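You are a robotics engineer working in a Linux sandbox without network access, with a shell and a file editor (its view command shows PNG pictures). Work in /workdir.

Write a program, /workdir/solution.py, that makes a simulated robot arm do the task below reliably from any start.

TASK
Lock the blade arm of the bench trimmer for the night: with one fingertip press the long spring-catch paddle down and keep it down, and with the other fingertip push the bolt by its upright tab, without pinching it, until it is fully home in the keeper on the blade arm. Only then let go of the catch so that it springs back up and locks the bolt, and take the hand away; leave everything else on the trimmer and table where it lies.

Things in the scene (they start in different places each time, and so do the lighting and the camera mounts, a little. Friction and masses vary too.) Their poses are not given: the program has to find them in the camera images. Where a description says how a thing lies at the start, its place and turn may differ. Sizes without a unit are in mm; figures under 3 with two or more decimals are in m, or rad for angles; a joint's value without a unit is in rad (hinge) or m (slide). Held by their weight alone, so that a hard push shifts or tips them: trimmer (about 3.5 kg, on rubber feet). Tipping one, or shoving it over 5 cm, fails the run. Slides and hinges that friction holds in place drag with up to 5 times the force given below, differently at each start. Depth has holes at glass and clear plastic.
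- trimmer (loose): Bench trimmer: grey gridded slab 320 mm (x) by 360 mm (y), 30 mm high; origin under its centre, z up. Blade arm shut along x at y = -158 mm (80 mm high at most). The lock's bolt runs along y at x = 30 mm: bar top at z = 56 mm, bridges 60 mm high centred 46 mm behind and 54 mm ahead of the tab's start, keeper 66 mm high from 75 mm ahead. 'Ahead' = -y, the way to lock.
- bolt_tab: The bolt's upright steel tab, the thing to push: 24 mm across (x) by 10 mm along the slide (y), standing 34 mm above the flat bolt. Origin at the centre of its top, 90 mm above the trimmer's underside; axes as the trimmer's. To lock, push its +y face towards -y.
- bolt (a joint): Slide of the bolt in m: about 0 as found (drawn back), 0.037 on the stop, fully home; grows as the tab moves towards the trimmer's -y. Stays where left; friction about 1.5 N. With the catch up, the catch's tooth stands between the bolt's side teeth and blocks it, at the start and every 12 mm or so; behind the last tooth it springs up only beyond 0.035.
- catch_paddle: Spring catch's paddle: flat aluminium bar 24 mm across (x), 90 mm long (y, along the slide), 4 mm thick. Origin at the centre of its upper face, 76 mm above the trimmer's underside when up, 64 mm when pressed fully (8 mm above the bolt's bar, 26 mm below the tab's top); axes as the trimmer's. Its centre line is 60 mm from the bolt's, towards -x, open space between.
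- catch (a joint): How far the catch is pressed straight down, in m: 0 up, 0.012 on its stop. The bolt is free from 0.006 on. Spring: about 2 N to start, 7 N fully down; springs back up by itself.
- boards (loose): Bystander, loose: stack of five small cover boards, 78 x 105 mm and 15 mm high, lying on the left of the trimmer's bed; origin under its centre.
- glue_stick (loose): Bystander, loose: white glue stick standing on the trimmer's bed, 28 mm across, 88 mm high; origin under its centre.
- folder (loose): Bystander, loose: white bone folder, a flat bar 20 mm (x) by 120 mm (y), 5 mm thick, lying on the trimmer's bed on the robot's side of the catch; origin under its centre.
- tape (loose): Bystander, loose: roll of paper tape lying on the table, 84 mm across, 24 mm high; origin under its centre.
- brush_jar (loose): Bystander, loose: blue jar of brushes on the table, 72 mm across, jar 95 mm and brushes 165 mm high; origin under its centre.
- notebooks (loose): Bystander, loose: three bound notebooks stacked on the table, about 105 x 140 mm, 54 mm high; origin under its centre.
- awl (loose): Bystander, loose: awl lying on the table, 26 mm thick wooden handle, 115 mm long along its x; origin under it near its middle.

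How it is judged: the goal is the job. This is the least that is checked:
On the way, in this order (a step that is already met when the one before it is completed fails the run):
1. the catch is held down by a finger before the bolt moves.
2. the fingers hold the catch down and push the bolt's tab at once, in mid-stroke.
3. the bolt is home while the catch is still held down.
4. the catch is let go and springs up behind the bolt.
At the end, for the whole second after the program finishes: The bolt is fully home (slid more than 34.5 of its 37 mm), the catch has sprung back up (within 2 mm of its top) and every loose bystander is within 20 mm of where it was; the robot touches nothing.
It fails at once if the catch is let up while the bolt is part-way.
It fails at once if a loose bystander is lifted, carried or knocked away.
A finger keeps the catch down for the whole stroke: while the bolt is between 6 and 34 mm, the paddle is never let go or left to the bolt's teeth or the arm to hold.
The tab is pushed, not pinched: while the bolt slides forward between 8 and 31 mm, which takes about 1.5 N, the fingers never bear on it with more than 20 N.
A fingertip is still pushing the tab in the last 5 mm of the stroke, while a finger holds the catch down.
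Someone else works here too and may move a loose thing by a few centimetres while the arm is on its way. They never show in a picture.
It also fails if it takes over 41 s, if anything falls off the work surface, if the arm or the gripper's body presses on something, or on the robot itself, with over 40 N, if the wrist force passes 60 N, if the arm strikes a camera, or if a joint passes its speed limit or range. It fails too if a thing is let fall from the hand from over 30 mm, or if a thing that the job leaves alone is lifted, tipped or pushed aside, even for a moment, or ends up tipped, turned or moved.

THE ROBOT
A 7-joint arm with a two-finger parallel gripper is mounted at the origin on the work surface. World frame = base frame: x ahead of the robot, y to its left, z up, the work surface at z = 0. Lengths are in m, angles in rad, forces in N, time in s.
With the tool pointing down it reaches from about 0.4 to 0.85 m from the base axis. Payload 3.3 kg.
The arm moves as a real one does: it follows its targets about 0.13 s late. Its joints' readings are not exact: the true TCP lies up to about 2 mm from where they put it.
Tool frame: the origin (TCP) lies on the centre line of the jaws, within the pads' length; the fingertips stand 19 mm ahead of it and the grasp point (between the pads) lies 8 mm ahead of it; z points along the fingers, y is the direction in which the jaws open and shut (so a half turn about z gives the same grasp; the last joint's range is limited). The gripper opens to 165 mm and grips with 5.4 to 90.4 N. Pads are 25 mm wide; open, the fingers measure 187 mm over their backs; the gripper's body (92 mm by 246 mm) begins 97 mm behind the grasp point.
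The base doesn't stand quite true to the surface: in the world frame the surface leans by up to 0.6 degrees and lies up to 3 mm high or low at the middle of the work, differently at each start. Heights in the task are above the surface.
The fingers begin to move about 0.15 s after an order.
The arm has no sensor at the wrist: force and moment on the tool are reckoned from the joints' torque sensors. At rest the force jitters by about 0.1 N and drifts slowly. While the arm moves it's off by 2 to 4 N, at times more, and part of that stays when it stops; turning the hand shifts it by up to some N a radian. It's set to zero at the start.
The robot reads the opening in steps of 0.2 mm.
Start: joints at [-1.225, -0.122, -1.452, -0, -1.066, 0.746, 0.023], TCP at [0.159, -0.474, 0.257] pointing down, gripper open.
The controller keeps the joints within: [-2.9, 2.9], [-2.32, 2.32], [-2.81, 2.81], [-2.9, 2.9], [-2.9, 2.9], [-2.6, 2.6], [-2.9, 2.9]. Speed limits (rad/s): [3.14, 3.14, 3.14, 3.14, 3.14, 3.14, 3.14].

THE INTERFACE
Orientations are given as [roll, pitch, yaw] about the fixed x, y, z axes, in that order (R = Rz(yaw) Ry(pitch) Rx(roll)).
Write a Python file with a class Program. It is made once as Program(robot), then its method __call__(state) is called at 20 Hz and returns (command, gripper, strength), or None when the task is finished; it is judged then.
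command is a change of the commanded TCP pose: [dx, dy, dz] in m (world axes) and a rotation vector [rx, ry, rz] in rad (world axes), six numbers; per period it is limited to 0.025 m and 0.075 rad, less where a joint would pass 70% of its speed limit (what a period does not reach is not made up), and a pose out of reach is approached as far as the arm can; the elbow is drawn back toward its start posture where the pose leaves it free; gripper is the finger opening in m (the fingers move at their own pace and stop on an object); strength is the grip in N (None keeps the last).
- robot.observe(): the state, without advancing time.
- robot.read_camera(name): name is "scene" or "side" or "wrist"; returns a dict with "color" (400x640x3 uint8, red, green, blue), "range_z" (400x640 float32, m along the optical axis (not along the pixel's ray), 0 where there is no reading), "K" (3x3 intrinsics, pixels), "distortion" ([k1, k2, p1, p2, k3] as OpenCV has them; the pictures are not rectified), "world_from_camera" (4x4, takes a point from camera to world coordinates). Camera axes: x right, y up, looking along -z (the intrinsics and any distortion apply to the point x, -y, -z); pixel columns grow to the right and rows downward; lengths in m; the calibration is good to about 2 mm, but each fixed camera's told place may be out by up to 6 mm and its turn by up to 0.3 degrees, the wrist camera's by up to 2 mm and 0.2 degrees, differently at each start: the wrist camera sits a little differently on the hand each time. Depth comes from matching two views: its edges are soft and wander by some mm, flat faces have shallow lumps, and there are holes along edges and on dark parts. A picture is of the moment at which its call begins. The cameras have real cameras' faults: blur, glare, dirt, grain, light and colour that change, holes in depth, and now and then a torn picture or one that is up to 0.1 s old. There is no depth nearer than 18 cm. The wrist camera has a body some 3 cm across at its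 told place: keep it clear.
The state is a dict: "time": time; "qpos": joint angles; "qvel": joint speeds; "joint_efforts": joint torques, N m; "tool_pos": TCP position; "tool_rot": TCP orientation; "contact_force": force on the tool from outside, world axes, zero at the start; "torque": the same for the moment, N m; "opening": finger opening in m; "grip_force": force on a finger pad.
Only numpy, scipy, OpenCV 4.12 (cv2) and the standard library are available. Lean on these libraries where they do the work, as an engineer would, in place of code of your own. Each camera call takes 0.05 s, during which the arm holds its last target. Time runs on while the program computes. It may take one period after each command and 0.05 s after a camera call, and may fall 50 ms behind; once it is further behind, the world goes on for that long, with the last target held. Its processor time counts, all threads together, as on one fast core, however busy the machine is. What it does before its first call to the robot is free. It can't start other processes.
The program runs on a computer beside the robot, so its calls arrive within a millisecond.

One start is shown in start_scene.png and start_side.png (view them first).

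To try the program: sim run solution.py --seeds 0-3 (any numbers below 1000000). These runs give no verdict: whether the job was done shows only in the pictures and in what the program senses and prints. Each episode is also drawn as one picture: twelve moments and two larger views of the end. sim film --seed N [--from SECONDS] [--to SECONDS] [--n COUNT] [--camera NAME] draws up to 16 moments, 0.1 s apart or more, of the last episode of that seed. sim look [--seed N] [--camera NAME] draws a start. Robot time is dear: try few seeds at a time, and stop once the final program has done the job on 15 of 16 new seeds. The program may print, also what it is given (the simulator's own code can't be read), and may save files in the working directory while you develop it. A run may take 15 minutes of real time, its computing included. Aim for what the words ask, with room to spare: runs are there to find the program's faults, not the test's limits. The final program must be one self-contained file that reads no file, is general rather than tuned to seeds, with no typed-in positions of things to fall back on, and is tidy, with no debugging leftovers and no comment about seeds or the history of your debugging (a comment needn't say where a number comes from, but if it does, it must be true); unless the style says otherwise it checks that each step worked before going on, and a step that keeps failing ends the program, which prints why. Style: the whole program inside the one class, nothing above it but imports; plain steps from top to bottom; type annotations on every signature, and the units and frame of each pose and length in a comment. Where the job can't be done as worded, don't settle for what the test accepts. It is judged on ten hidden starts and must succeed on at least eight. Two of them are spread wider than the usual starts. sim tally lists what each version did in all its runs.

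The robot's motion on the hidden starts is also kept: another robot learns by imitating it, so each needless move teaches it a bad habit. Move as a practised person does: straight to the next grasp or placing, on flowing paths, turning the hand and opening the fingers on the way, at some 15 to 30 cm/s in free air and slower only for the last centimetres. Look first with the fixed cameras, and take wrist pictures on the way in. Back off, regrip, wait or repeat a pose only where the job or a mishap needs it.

View /workdir/start_scene.png

View /workdir/start_side.png

```bash
cd /workdir; ls -la; sim --help; sim run --help; sim look --help; sim film --help; nproc; python3 -c "import matplotlib; print(matplotlib.__version__)"
```

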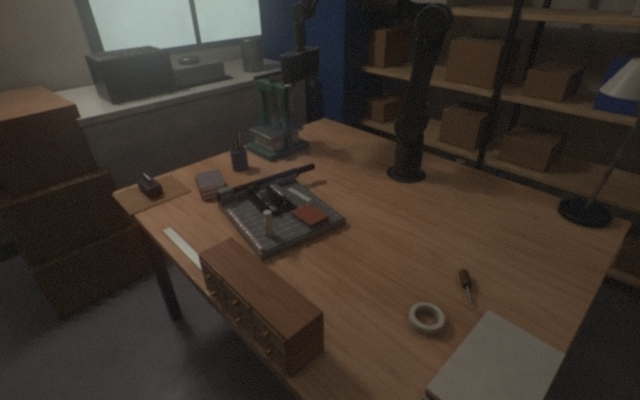

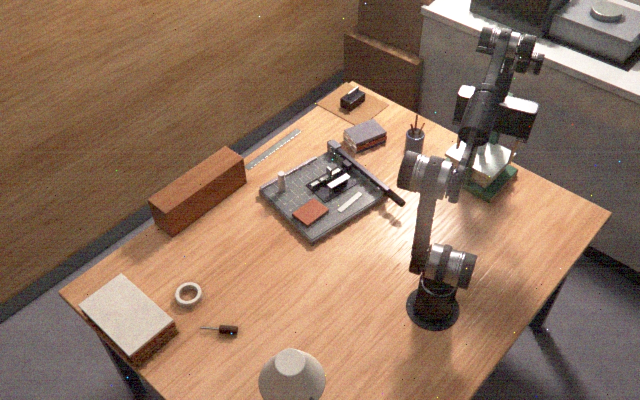

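```text
total 828
drwxr-xr-x  3 agent agent   4096 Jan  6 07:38 .
drwxr-xr-x 23 root  root    4096 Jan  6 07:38 ..
drwxr-xr-x  2 agent agent   4096 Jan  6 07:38 pics
-rw-r--r--  1 agent agent 333891 Jan  1  1970 start_scene.png
-rw-r--r--  1 agent agent 498337 Jan  1  1970 start_side.png
usage: sim [-h] {run,look,film,tally} ...

positional arguments:
  {run,look,film,tally}

options:
  -h, --help            show this help message and exit
usage: sim run [-h] [--seeds SEEDS] [--film] program

positional arguments:
  program

options:
  -h, --help     show this help message and exit
  --seeds SEEDS
  --film
usage: sim look [-h] [--seed SEED] [--camera CAMERA]

options:
  -h, --help       show this help message and exit
  --seed SEED
  --camera CAMERA
usage: sim film [-h] [--seed SEED] [--from START] [--to STOP] [--n N]
                [--camera CAMERA]

options:
  -h, --help       show this help message and exit
  --seed SEED
  --from START
  --to STOP
  --n N
  --camera CAMERA
4
Traceback (most recent call last):
  File "<string>", line 1, in <module>
    import matplotlib; print(matplotlib.__version__)
    ^^^^^^^^^^^^^^^^^
ModuleNotFoundError: No module named 'matplotlib'
```

```bash
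cd /workdir; mkdir -p d; cat > probe.py <<'E'
import numpy as np, pickle, time, glob
class Program:
    def __init__(s, robot):
        s.r=robot
    def __call__(s, st):
        d={n:s.r.read_camera(n) for n in ("scene","side","wrist")}
        d['st']=st
        n=len(glob.glob('/workdir/d/s*.pkl'))
        pickle.dump(d,open(f'/workdir/d/s{n}.pkl','wb'))
        print(st)
        for k in ("scene","side","wrist"): print(k,d[k]['K'],d[k]['distortion'],d[k]['world_from_camera'])
        return None
E
sim run probe.py --seeds 0-7 | head -150; ls d pics; python3 -c "import cv2,scipy;print(cv2.__version__,scipy.__version__)"
```

```text
seed 0: ran (1.45 s)
  peaks (forces smoothed over 0.04 s; joint_speed as a share of its limit): {'wrist_N': 0.07, 'joint_speed': 0.0}
  printed:
    {'time': 0.0, 'qpos': array([-1.22439523, -0.12015287, -1.45443108,  0.00176225, -1.06710113,
            0.74428187,  0.02333172]), 'qvel': array([-9.81048483e-04,  3.93250393e-04, -1.32391662e-03, -1.91852832e-04,
           -2.34424154e-04,  1.30291720e-03,  7.38017159e-05]), 'joint_efforts': array([ 1.62264296e-01, -2.22515256e+01,  2.65485008e+01, -1.16271740e+00,
            2.49931864e+00,  6.04105063e-02,  1.36059984e-02]), 'tool_pos': array([ 0.15930852, -0.47313339,  0.25491684]), 'tool_rot': array([ 3.13997483, -0.00410706,  1.89428544]), 'contact_force': array([0., 0., 0.]), 'torque': array([-0.00252992, -0.00163645, -0.00380541]), 'grip_force': 0.0, 'opening': 0.16528299999999999}
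    scene [[358.16666667   0.         320.33333333]
     [  0.         358.         199.83333333]
     [  0.           0.           1.        ]] [-0.028   0.0185  0.      0.      0.    ] [[-0.73764547 -0.3768298   0.56024857  1.18206641]
     [ 0.67507258 -0.42697515  0.60163879  0.74215632]
     [ 0.0124968   0.82200457  0.56934375  0.76939478]
     [ 0.          0.          0.          1.        ]]
    side [[605.8   0.  314.7]
     [  0.  605.8 211.4]
     [  0.    0.    1. ]] [0.0078 0.     0.     0.     0.    ] [[-0.71575071  0.5221135  -0.46378703 -0.44055273]
     [-0.6983078  -0.52728995  0.48407801  0.9881045 ]
     [ 0.00819342  0.67034528  0.74200409  1.59884943]
     [ 0.          0.          0.          1.        ]]
    wrist [[490.5    0.   316.42]
     [  0.   490.5  177.2 ]
     [  0.     0.     1.  ]] [-0.  0.  0.  0.  0.] [[-0.94801359  0.30954639  0.07383263  0.16129495]
     [-0.31821882 -0.92018326 -0.22803412 -0.55551481]
     [-0.00264759 -0.23967437  0.97084972  0.44559535]
     [ 0.          0.          0.          1.        ]]
seed 1: ran (1.45 s)
  peaks (forces smoothed over 0.04 s; joint_speed as a share of its limit): {'wrist_N': 0.08, 'joint_speed': 0.0}
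  printed:
    {'time': 0.0, 'qpos': array([-1.22471691e+00, -1.20106426e-01, -1.45447494e+00,  2.07210922e-05,
           -1.06710218e+00,  7.43868311e-01,  2.38371014e-02]), 'qvel': array([-0.00063855,  0.00056969,  0.00062451,  0.00110698, -0.00015241,
            0.00090781,  0.00041041]), 'joint_efforts': array([ 1.92973540e+00, -2.23723541e+01,  2.65602669e+01, -1.56475675e+00,
            2.50140746e+00,  9.82074260e-02,  1.32819798e-02]), 'tool_pos': array([ 0.1584362 , -0.47357614,  0.2549041 ]), 'tool_rot': array([-3.1415235 , -0.00374576,  1.89304341]), 'contact_force': array([0., 0., 0.]), 'torque': array([ 0.00375521, -0.00859176,  0.00254196]), 'grip_force': 0.0, 'opening': 0.16528299999999999}
    scene [[358.16666667   0.         320.33333333]
     [  0.         358.         199.83333333]
     [  0.           0.           1.        ]] [-0.028   0.0185  0.      0.      0.    ] [[-0.72274456 -0.37365956  0.58139388  1.19069067]
     [ 0.69100445 -0.40576177  0.59822257  0.72540806]
     [ 0.01237583  0.83410786  0.55146253  0.71817349]
     [ 0.          0.          0.          1.        ]]
    side [[605.8   0.  314.7]
     [  0.  605.8 211.4]
     [  0.    0.    1. ]] [0.0078 0.     0.     0.     0.    ] [[-0.73820748  0.49814412 -0.45486499 -0.42794028]
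     [-0.67452658 -0.55306945  0.48900724  1.01219792]
     [-0.00797585  0.66780733  0.74429145  1.61203612]
     [ 0.          0.          0.          1.        ]]
    wrist [[490.5    0.   316.42]
     [  0.   490.5  177.2 ]
     [  0.     0.     1.  ]] [-0.  0.  0.  0.  0.] [[-9.48430086e-01  3.08008430e-01  7.49078020e-02  1.60600608e-01]
     [-3.16984840e-01 -9.20824150e-01 -2.27164027e-01 -5.55803463e-01]
     [-9.91522339e-04 -2.39193836e-01  9.70971331e-01  4.45692806e-01]
     [ 0.00000000e+00  0.00000000e+00  0.00000000e+00  1.00000000e+00]]
seed 2: ran (1.45 s)
  peaks (forces smoothed over 0.04 s; joint_speed as a share of its limit): {'wrist_N': 0.03, 'joint_speed': 0.0}
  printed:
    {'time': 0.0, 'qpos': array([-1.22300844, -0.12012742, -1.45202366,  0.00173404, -1.06713104,
            0.74594174,  0.02217788]), 'qvel': array([ 0.00075061,  0.00027028,  0.0004446 , -0.00059156,  0.0008604 ,
            0.00049098,  0.00010881]), 'joint_efforts': array([ 3.32808540e-03, -2.22183090e+01,  3.08499613e+01, -1.16373195e+00,
            2.52076519e+00,  5.06349857e-02, -2.16592543e-03]), 'tool_pos': array([ 0.16003051, -0.47313331,  0.25621223]), 'tool_rot': array([ 3.13998313, -0.00341255,  1.89682226]), 'contact_force': array([0., 0., 0.]), 'torque': array([ 0.00094574,  0.00493398, -0.00268723]), 'grip_force': 0.0, 'opening': 0.16528299999999999}
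    scene [[358.16666667   0.         320.33333333]
     [  0.         358.         199.83333333]
     [  0.           0.           1.        ]] [-0.028   0.0185  0.      0.      0.    ] [[-0.73172752 -0.39321622  0.55673677  1.19991418]
     [ 0.68136819 -0.40081958  0.61243861  0.74737125]
     [-0.0176698   0.82748091  0.56121575  0.75428422]
     [ 0.          0.          0.          1.        ]]
    side [[605.8   0.  314.7]
     [  0.  605.8 211.4]
     [  0.    0.    1. ]] [0.0078 0.     0.     0.     0.    ] [[-0.7210871   0.51048952 -0.46843767 -0.44785345]
     [-0.69283015 -0.53562848  0.48279242  1.00394545]
     [-0.00444809  0.67268312  0.73991731  1.63138452]
     [ 0.          0.          0.          1.        ]]
    wrist [[490.5    0.   316.42]
     [  0.   490.5  177.2 ]
     [  0.     0.     1.  ]] [-0.  0.  0.  0.  0.] [[-0.94723549  0.31185521  0.07410292  0.16215556]
     [-0.32052755 -0.91963421 -0.22701323 -0.55542224]
     [-0.00264768 -0.23878702  0.97106836  0.44700486]
     [ 0.          0.          0.          1.        ]]
seed 3: ran (1.45 s)
  peaks (forces smoothed over 0.04 s; joint_speed as a share of its limit): {'wrist_N': 0.08, 'joint_speed': 0.0}
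  printed:
    {'time': 0.0, 'qpos': array([-1.22302793e+00, -1.20102141e-01, -1.45449362e+00,  4.89992589e-05,
           -1.06707302e+00,  7.43853190e-01,  2.37952326e-02]), 'qvel': array([-5.15673242e-05,  1.31823615e-03, -4.23117382e-04, -8.74221717e-04,
            3.19621715e-04, -1.28911268e-03,  9.36481296e-05]), 'joint_efforts': array([-2.24981933e-01, -2.24942131e+01,  2.65520683e+01, -1.72994285e+00,
            2.48343398e+00,  1.14291712e-01,  1.65729408e-02]), 'tool_pos': array([ 0.15925244, -0.47331507,  0.25489385]), 'tool_rot': array([-3.14155165, -0.00372512,  1.89478098]), 'contact_force': array([0., 0., 0.]), 'torque': array([-0.00249926, -0.00347442, -0.00531299]), 'grip_force': 0.0, 'opening': 0.16528299999999999}
    scene [[358.16666667   0.         320.33333333]
     [  0.         358.         199.83333333]
     [  0.           0.           1.        ]] [-0.028   0.0185  0.      0.      0.    ] [[-0.73156566 -0.39415107  0.55628825  1.1929897 ]
     [ 0.68166006 -0.40815132  0.60724959  0.73497681]
     [-0.01229829  0.82344243  0.56726653  0.75636927]
     [ 0.          0.          0.          1.        ]]
    side [[605.8   0.  314.7]
     [  0.  605.8 211.4]
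     [  0.    0.    1. ]] [0.0078 0.     0.     0.     0.    ] [[-7.26160228e-01  4.96892379e-01 -4.75172901e-01 -4.77039712e-01]
     [-6.87525328e-01 -5.24315299e-01  5.02396647e-01  1.01627283e+00]
     [ 4.96643119e-04  6.91513868e-01  7.22363014e-01  1.58207874e+00]
     [ 0.00000000e+00  0.00000000e+00  0.00000000e+00  1.00000000e+00]]
    wrist [[490.5    0.   316.42]
     [  0.   490.5  177.2 ]
     [  0.     0.     1.  ]] [-0.  0.  0.  0.  0.] [[-9.47879249e-01  3.09598973e-01  7.53220138e-02  1.61528842e-01]
     [-3.18628271e-01 -9.20284726e-01 -2.27050761e-01 -5.55534922e-01]
     [-9.76983547e-04 -2.39216428e-01  9.70965780e-01  4.45685618e-01]
     [ 0.00000000e+00  0.00000000e+00  0.00000000e+00  1.00000000e+00]]
seed 4: ran (1.45 s)
  peaks (forces smoothed over 0.04 s; joint_speed as a share of its limit): {'wrist_N': 0.09, 'joint_speed': 0.0}
  printed:
    {'time': 0.0, 'qpos': array([-1.224712  , -0.12010227, -1.45446787,  0.00173515, -1.0670968 ,
            0.74384719,  0.02412716]), 'qvel': array([-1.11293588e-04,  3.93946493e-04, -7.81454395e-04,  4.42476708e-04,
            7.79753462e-05, -3.14777696e-04, -1.01113888e-04]), 'joint_efforts': array([ 1.89193991e+00, -2.24636406e+01,  2.65439318e+01, -1.08304641e+00,
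            2.48084587e+00,  1.21029471e-01, -5.81156547e-03]), 'tool_pos': array([ 0.15919597, -0.47332435,  0.25487192]), 'tool_rot': array([ 3.13999592, -0.0037562 ,  1.89316606]), 'contact_force': array([0., 0., 0.]), 'torque': array([ 0.00986845, -0.00708793,  0.01059758]), 'grip_force': 0.0, 'opening': 0.16528299999999999}
    scene [[358.16666667   0.         320.33333333]
     [  0.         358.         199.83333333]
     [  0.           0.           1.        ]] [-0.028   0.0185  0.      0.      0.    ] [[-0.72007517 -0.37838354  0.58165079  1.20243252]
     [ 0.69388754 -0.3884983   0.60629131  0.76354777]
     [-0.00344031  0.84017556  0.5423036   0.74697563]
     [ 0.          0.          0.          1.        ]]
    side [[605.8   0.  314.7]
     [  0.  605.8 211.4]
     [  0.    0.    1. ]] [0.0078 0.     0.     0.     0.    ] [[-0.73309801  0.51565239 -0.44347483 -0.4160933 ]
     [-0.68007271 -0.5478453   0.48720287  0.98703619]
     [ 0.00827172  0.65876258  0.75230541  1.62616442]
     [ 0.          0.          0.          1.        ]]
    wrist [[490.5    0.   316.42]
     [  0.   490.5  177.2 ]
     [  0.     0.     1.  ]] [-0.  0.  0.  0.  0.] [[-0.94840656  0.30843228  0.07344749  0.16104559]
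     [-0.31704604 -0.92066924 -0.22770587 -0.55564972]
     [-0.002611   -0.23924398  0.97095597  0.4456117 ]
     [ 0.          0.          0.          1.        ]]
seed 5: ran (1.45 s)
  peaks (forces smoothed over 0.04 s; joint_speed as a share of its limit): {'wrist_N': 0.02, 'joint_speed': 0.0}
  printed:
    {'time': 0.0, 'qpos': array([-1.22303461, -0.12016851, -1.45203833,  0.00170429, -1.06707248,
            0.74599738,  0.02276669]), 'qvel': array([-0.00055996, -0.00087823,  0.00051705, -0.00020757, -0.0002035 ,
            0.0021033 , -0.00052476]), 'joint_efforts': array([ 6.74519870e-02, -2.21345707e+01,  3.08659637e+01, -1.18413490e+00,
            2.52360411e+00,  2.86037116e-02,  1.96431890e-02]), 'tool_pos': array([ 0.16000541, -0.47314306,  0.25623074]), 'tool_rot': array([ 3.14001338, -0.00338353,  1.89620013]), 'contact_force': array([0., 0., 0.]), 'torque': array([-0.000834  ,  0.00223235,  0.00357847]), 'grip_force': 0.0, 'opening': 0.16528299999999999}
    scene [[358.16666667   0.         320.33333333]
     [  0.         358.         199.83333333]
     [  0.           0.           1.        ]] [-0.028   0.0185  0.      0.      0.    ] [[-0.7512754  -0.35290088  0.55771521  1.18839988]
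     [ 0.65947035 -0.43488663  0.61316594  0.72776835]
     [ 0.02615609  0.82845313  0.55944729  0.75384113]
     [ 0.          0.          0.          1.        ]]
    side [[605.8   0.  314.7]
     [  0.  605.8 211.4]
     [  0.    0.    1. ]] [0.0078 0.     0.     0.     0.    ] [[-0.73649661  0.48647537 -0.47001538 -0.45793668]
     [-0.67595022 -0.55575067  0.48397572  0.9941338 ]
     [-0.02576909  0.67415348  0.73814162  1.61825139]
     [ 0.          0.          0.          1.        ]]
    wrist [[490.5    0.   316.42]
     [  0.   490.5  177.2 ]
     [  0.     0.     1.  ]] [-0.  0.  0.  0.  0.] [[-0.94744392  0.31122991  0.07406722  0.16208486]
     [-0.31991089 -0.91975207 -0.22740525 -0.55536239]
     [-0.00265183 -0.23914863  0.97097935  0.4469811 ]
     [ 0.          0.          0.          1.        ]]
d:
s0.pkl
s1.pkl
s2.pkl
s3.pkl
s4.pkl
s5.pkl
s6.pkl
s7.pkl

pics:
4.12.0 1.16.1
```

```bash
cd /workdir; cat > util.py <<'E'
import numpy as np, cv2, pickle
def cloud(c):
    h,w=c['range_z'].shape
    u,v=np.meshgrid(np.arange(w),np.arange(h))
    n=cv2.undistortPoints(np.stack([u,v],-1).reshape(-1,1,2).astype(np.float64),c['K'],np.array(c['distortion'])).reshape(h,w,2)
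    z=c['range_z']
    p=np.stack([n[...,0]*z,-n[...,1]*z,-z],-1)
    T=c['world_from_camera']
    return p@T[:3,:3].T+T[:3,3], z>0
def top(c,x0=.25,x1=.95,y0=-.45,y1=.35,res=.002,zmax=.12,r=1):
    P,ok=cloud(c); p=P[ok]; col=c['color'][ok][:,::-1]
    o=np.argsort(p[:,2]); p=p[o]; col=col[o]
    H=int((x1-x0)/res); W=int((y1-y0)/res)
    i=((x1-p[:,0])/res).astype(int); j=((y1-p[:,1])/res).astype(int)
    m=(i>=r)&(i<H-r)&(j>=r)&(j<W-r)&(p[:,2]<.3)
    A=np.zeros((H,W,3),np.uint8);B=A.copy()
    cz=cv2.applyColorMap(np.clip((p[m,2]+.01)/zmax*255,0,255).astype(np.uint8)[:,None],cv2.COLORMAP_TURBO)[:,0]
    for a in range(r+1):
        for b in range(r+1):
            A[i[m]+a,j[m]+b]=col[m];B[i[m]+a,j[m]+b]=cz
    return A,B
E
cat > v.py <<'E'
from util import *
rows=[]
for s in range(4):
    d=pickle.load(open(f'd/s{s}.pkl','rb'))
    rows.append(np.hstack([*top(d['side']),*top(d['scene'])]))
cv2.imwrite('a.png',np.vstack(rows))
ims=[]
for s in range(8):
    d=pickle.load(open(f'd/s{s}.pkl','rb'))
    ims.append(cv2.resize(d['side']['color'][100:280,220:440,::-1],None,fx=2.2,fy=2.2,interpolation=cv2.INTER_CUBIC))
cv2.imwrite('b.png',np.vstack([np.hstack(ims[:4]),np.hstack(ims[4:])]))
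cv2.imwrite('c.png',d['wrist']['color'][...,::-1])
E
python3 v.py
```

View /workdir/a.png

View /workdir/b.png

View /workdir/c.png

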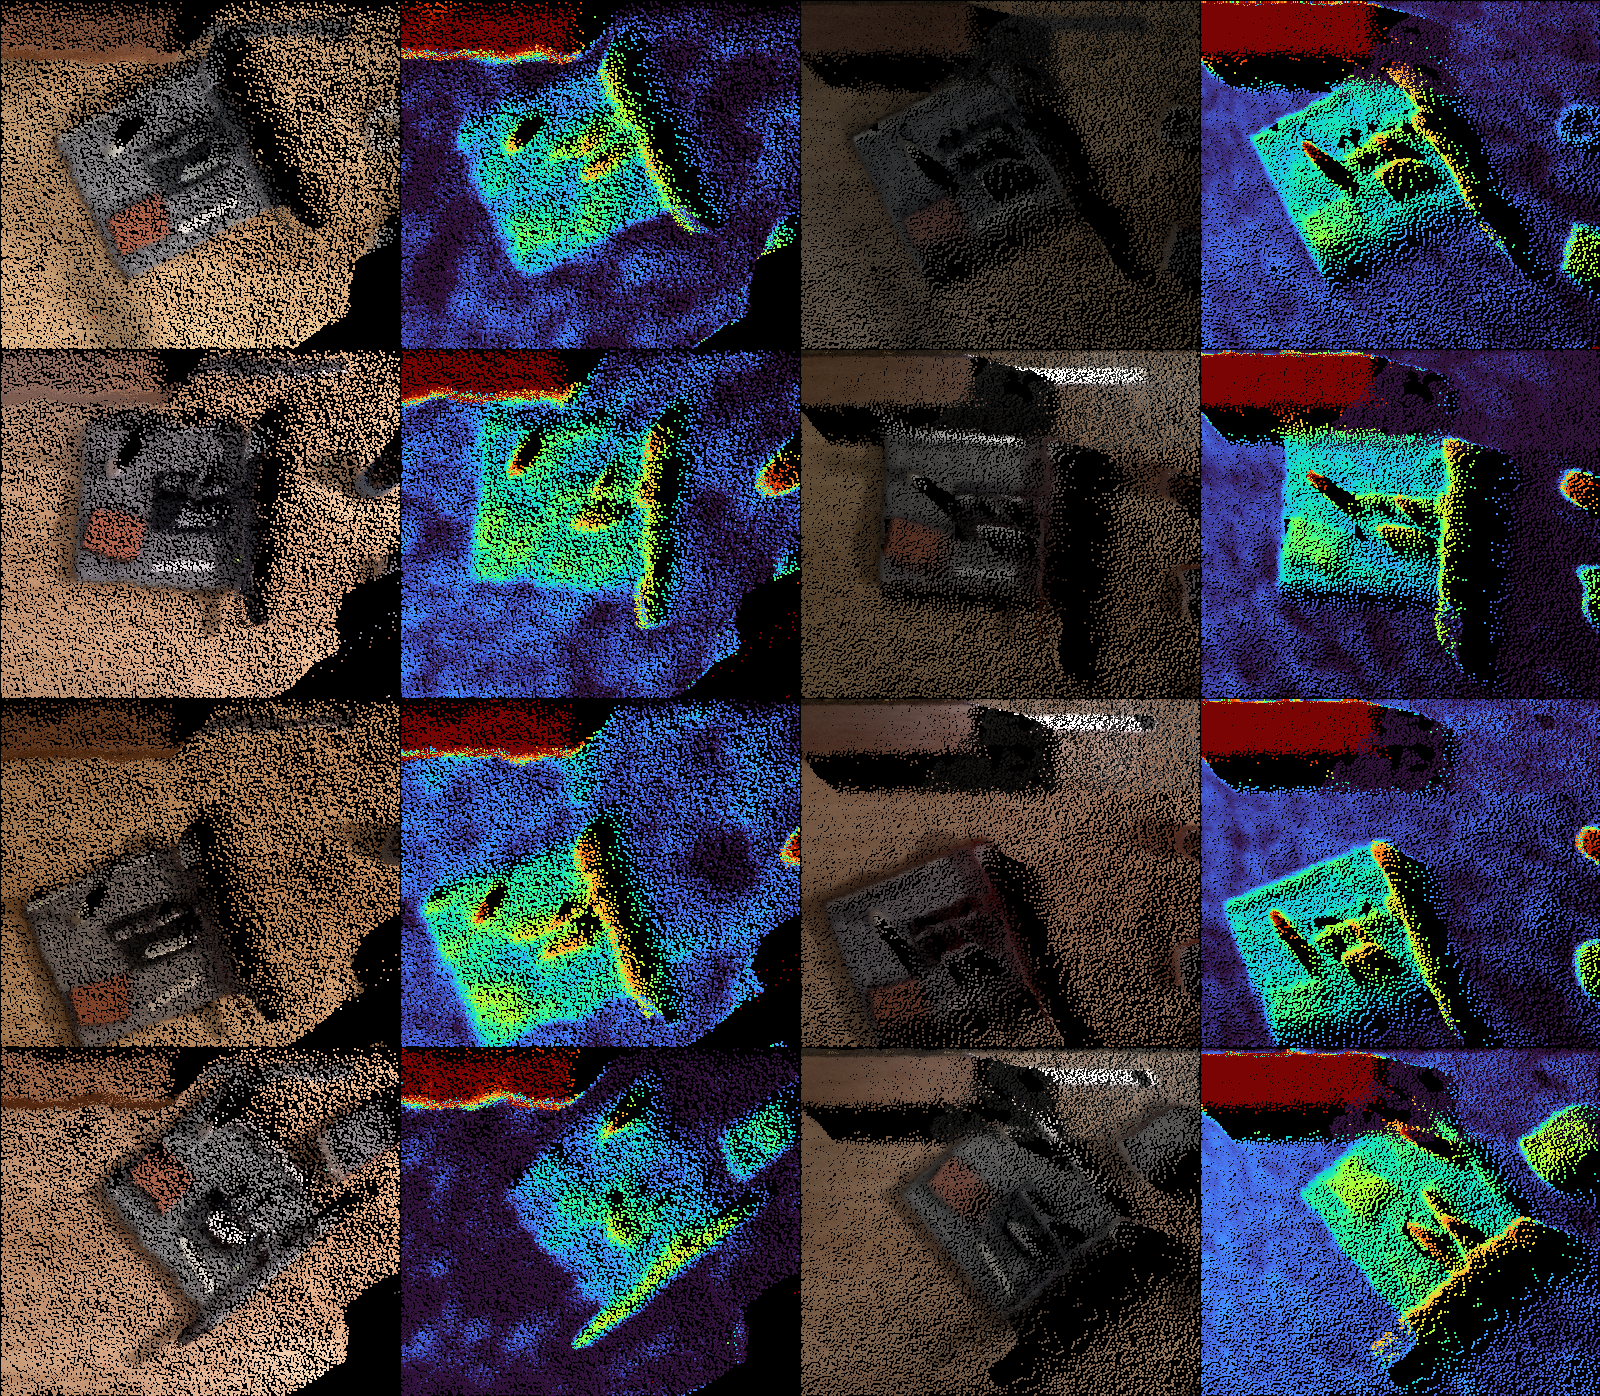

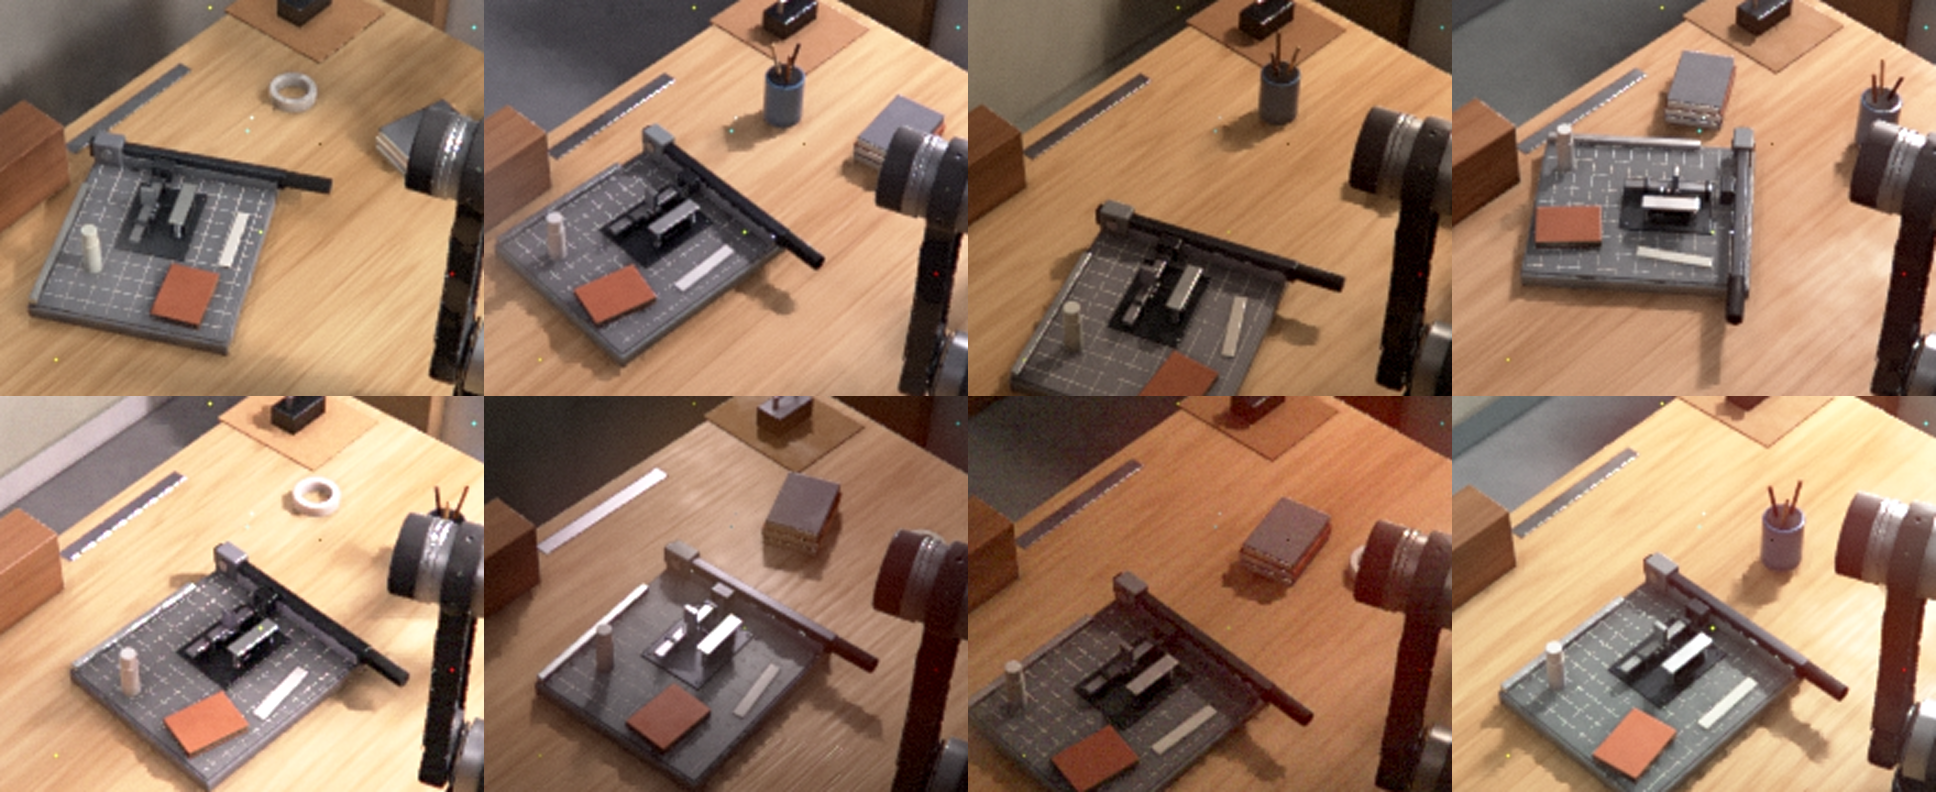

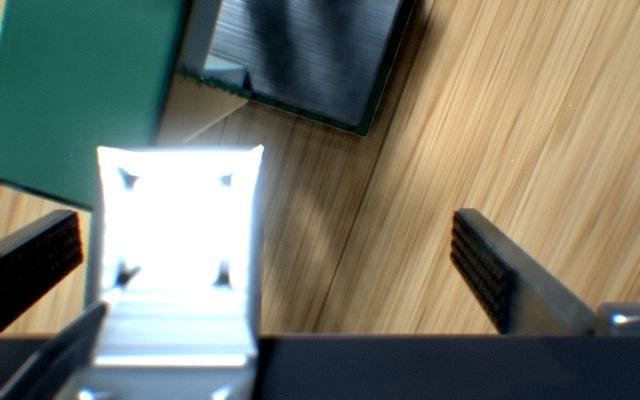

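```bash
cd /workdir; cat > coarse.py <<'E'
from util import *
import time
def coarse(cams):
    res=.008; x0,y0=.15,-.6; nx,ny=115,150
    S=np.zeros(nx*ny);N=np.zeros(nx*ny)
    for c in cams:
        P,ok=cloud(c); p=P[ok]
        p=p[(p[:,0]>x0)&(p[:,0]<x0+nx*res)&(p[:,1]>y0)&(p[:,1]<y0+ny*res)&(p[:,2]>-.04)&(p[:,2]<.13)]
        A=np.c_[p[:,:2],np.ones(len(p))]; co=np.array([0,0,np.median(p[:,2])])
        for tol in (.015,.01,.008):
            m=abs(p[:,2]-A@co)<tol; co=np.linalg.lstsq(A[m],p[m,2],rcond=None)[0]
        h=p[:,2]-A@co
        k=((p[:,0]-x0)/res).astype(int)*ny+((p[:,1]-y0)/res).astype(int)
        S+=np.bincount(k,h,nx*ny);N+=np.bincount(k,None,nx*ny)
    seen=(N>0).reshape(nx,ny);H=(S/np.maximum(N,1)).reshape(nx,ny)
    # classes
    table=(seen&(H<.014)).astype(np.float32); bed=(seen&(H>=.016)&(H<.05)).astype(np.float32); high=(seen&(H>=.05)&(H<.095)).astype(np.float32)
    n=36; g=np.arange(-n,n+1)*res; X,Y=np.meshgrid(g,g,indexing='ij')
    best=[]
    I=cv2.copyMakeBorder(np.dstack([table,bed,high]),10,10,10,10,cv2.BORDER_CONSTANT)
    for a in np.radians(np.arange(-180,180,4)):
        x=np.cos(a)*X+np.sin(a)*Y;y=-np.sin(a)*X+np.cos(a)*Y
        slab=(abs(x)<.16)&(abs(y)<.18); ring=(abs(x)<.2)&(abs(y)<.22)&~slab
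        arm=(abs(y+.158)<.014)&(x>-.24)&(x<.16)
        lock=(abs(x)<.045)&(y>-.14)&(y<0)
        T=np.zeros(X.shape+(3,),np.float32)
        T[slab]=(-1,1,0);T[ring]=(1,-1,-1);T[lock]=(-1,.5,1);T[arm]=(-1,0,3)
        r=cv2.matchTemplate(I,T,cv2.TM_CCORR)
        _,mx,_,(j,i)=cv2.minMaxLoc(r)
        best.append((mx,x0+(i+n-10+.5)*res,y0+(j+n-10+.5)*res,a))
    best=np.array(best); b=best[best[:,0].argmax()]
    far=abs((best[:,3]-b[3]+np.pi)%(2*np.pi)-np.pi)>.5
    return b,best[far,0].max()
if __name__=='__main__':
  for s in range(8):
    d=pickle.load(open(f'd/s{s}.pkl','rb'));t=time.process_time()
    b,o=coarse([d['scene'],d['side']]);print(s,b[:3].round(3),np.degrees(b[3]).round(),o,time.process_time()-t)
E
python3 coarse.py
cat > probe2.py <<E
import numpy as np, cv2, pickle, glob
from scipy.spatial.transform import Rotation as R
$(sed -n '2,9p' util.py)
$(sed -n '3,/return b,best/p' coarse.py)
class Program:
    def __init__(s, robot):
        s.r=robot; s.g=s.run()
    def __call__(s, st):
        s.st=st
        return next(s.g,None)
    def go(s,p,r,T,op):
        p0,r0=s.p.copy(),s.R; rv=(r*r0.inv()).as_rotvec(); n=int(T/.05); l=0
        for i in range(1,n+1):
            u=i/n; u=u*u*(3-2*u)
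            yield np.r_[(p-p0)*(u-l),rv*(u-l)],op,20.
            l=u; s.log.append(s.st)
        s.p,s.R=p,r
        for i in range(8):
            yield np.zeros(6),op,20.
            s.log.append(s.st)
    def run(s):
        s.log=[]
        d={n:s.r.read_camera(n) for n in ("scene","side")}
        b,_=coarse(d.values()); d['b']=b
        s.p=s.st['tool_pos'].copy(); s.R=R.from_euler('xyz',s.st['tool_rot'])
        Rz=R.from_euler('z',b[3]); r=R.from_euler('xyz',[np.pi,0,np.pi/2+b[3]])
        d['w']=[]
        for (y,z,T) in ((-.02,.26,2.6),(-.02,.19,.7),(-.02,.135,.7)):
            yield from s.go(np.r_[b[1:3],0]+Rz.apply([0,y,z]),r,T,.049)
            d['w'].append((s.r.read_camera('wrist'),s.r.observe()))
            print(s.p-s.st['tool_pos'],(r*R.from_euler('xyz',s.st['tool_rot']).inv()).as_rotvec(),s.st['contact_force'],s.st['qpos'],s.st['opening'])
        d['log']=s.log
        n=len(glob.glob('/workdir/d/w*.pkl'))
        pickle.dump(d,open(f'/workdir/d/w{n}.pkl','wb'))
E
sim run probe2.py --seeds 0-3
```

```text
0 [2.295e+03 6.180e-01 2.000e-02] 28.0 1577.5 0.545218873
1 [2.081e+03 6.340e-01 4.000e-03] -4.0 1583.0 0.49908757299999995
2 [2.4065e+03 4.5800e-01 8.4000e-02] 24.0 1692.0 0.47017952399999996
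3 [ 2.362e+03  6.340e-01 -9.200e-02] -48.0 1858.5 0.36764646199999995
4 [ 2.3115e+03  5.1400e-01 -2.8000e-02] -4.0 1815.5 0.40016897200000034
5 [ 2.377e+03  5.300e-01 -2.800e-02] 8.0 1718.0 0.41521624200000007
6 [2.421e+03 5.220e-01 9.200e-02] 0.0 1735.0 0.5136837769999998
7 [2.3665e+03 4.7400e-01 5.2000e-02] 0.0 1677.5 0.50009199
seed 0: ran (6.82 s, 0.17 s of it while the program computed)
  peaks (forces smoothed over 0.04 s; joint_speed as a share of its limit): {'wrist_N': 1.58, 'joint_speed': 0.43}
  printed:
    [ 0.00092023  0.00036951 -0.00251359] [ 0.0013311  -0.00447129  0.00015652] [ 5.69804092 -5.63202096 -0.95027454] [-1.49424798e-01  1.96642871e-01 -1.13852819e+00 -2.03996981e-03
     -9.39849707e-01  8.70794869e-01  2.25880566e+00] 0.049053
    [ 0.00043737  0.00117629 -0.002867  ] [ 0.00178512 -0.00339674  0.00078446] [ 5.57967126 -5.08915224 -0.83972543] [-0.15038013  0.19601667 -1.26842    -0.00228631 -0.91570792  0.76453964
      2.25871248] 0.049053
    [ 0.00050221  0.00119649 -0.00281347] [ 0.00182414 -0.00348752  0.00054347] [ 4.84153166 -5.44288893  0.14885688] [-0.15039858  0.21029067 -1.35544894 -0.0023253  -0.89098369  0.68804481
      2.25868381] 0.049053
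seed 1: ran (7.01 s, 0.36 s of it while the program computed)
  peaks (forces smoothed over 0.04 s; joint_speed as a share of its limit): {'wrist_N': 1.61, 'joint_speed': 0.27}
  printed:
    [ 0.00054275  0.0005512  -0.00264381] [ 0.00355714  0.00027663 -0.00096632] [0.1411393  1.1820431  0.37761269] [ 0.02404493  0.19119982 -1.14454179 -0.00366323 -0.93956283  0.86609394
      1.10432994] 0.049053
    [-0.00036334  0.00074464 -0.00286919] [ 0.0036142   0.00231066 -0.00055484] [-0.19696857  1.33865088 -0.53254765] [ 0.02375418  0.19061597 -1.27460772 -0.00368712 -0.91540517  0.7587379
      1.10491902] 0.049053
    [-0.00039023  0.00057396 -0.00280221] [ 0.00319474  0.00248266 -0.00051644] [0.10905025 0.98606385 1.32309977] [ 0.02370361  0.20494056 -1.36166714 -0.00325206 -0.89049428  0.68208357
      1.1052816 ] 0.049053
seed 2: ran (6.87 s, 0.23 s of it while the program computed)
  peaks (forces smoothed over 0.04 s; joint_speed as a share of its limit): {'wrist_N': 2.15, 'joint_speed': 0.33}
  printed:
    [ 0.00163902  0.00104407 -0.0013909 ] [ 0.00342181 -0.00193304  0.00344029] [-0.29766411 -2.25214106  0.50727899] [-0.00598559  0.20425008 -1.1328138  -0.00352752 -0.93542662  0.87101918
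      1.6372439 ] 0.049053
    [ 0.00116553  0.0010421  -0.0015234 ] [ 0.00350058 -0.00116849  0.00304851] [ 0.41580911 -0.89493599  1.87048128] [-0.00594666  0.20389955 -1.26268594 -0.00352526 -0.91140874  0.76475076
      1.63734263] 0.049053
    [ 0.00118063  0.00105748 -0.00153614] [ 0.00351031 -0.00107413  0.00309505] [-1.7611655  -0.81429947  1.02276216] [-0.00597925  0.21831985 -1.34930443 -0.00351507 -0.88673106  0.68829586
      1.63771229] 0.049053
seed 3: ran (6.87 s, 0.23 s of it while the program computed)
  peaks (forces smoothed over 0.04 s; joint_speed as a share of its limit): {'wrist_N': 1.88, 'joint_speed': 0.31}
  printed:
    [ 0.00086368  0.00097066 -0.00257088] [0.00362584 0.00131237 0.00103991] [-0.79782154 -1.73548021 -1.61805542] [ 0.16690572 -0.19617333 -1.50309671 -0.00392913 -1.09887161  0.73510593
      1.31883944] 0.049053
    [ 0.00041005  0.00094597 -0.00291215] [0.00358413 0.00237515 0.00114065] [-1.17269485 -0.63295268 -0.34656707] [ 0.16689141 -0.20039247 -1.64032605 -0.00396286 -1.06616332  0.63375022
      1.31943569] 0.049053
    [ 0.00043425  0.00076748 -0.00281298] [0.00327697 0.00216693 0.00108379] [-0.0093308  -0.27381347 -1.05018414] [ 0.16690719 -0.18786505 -1.73612519 -0.00359308 -1.0320399   0.55970202
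      1.31983017] 0.049053
seed 0 drawn, picture: /workdir/pics/film_12_0.png
seed 1 drawn, picture: /workdir/pics/film_12_1.png
seed 2 drawn, picture: /workdir/pics/film_12_2.png
seed 3 drawn, picture: /workdir/pics/film_12_3.png
4 run
```

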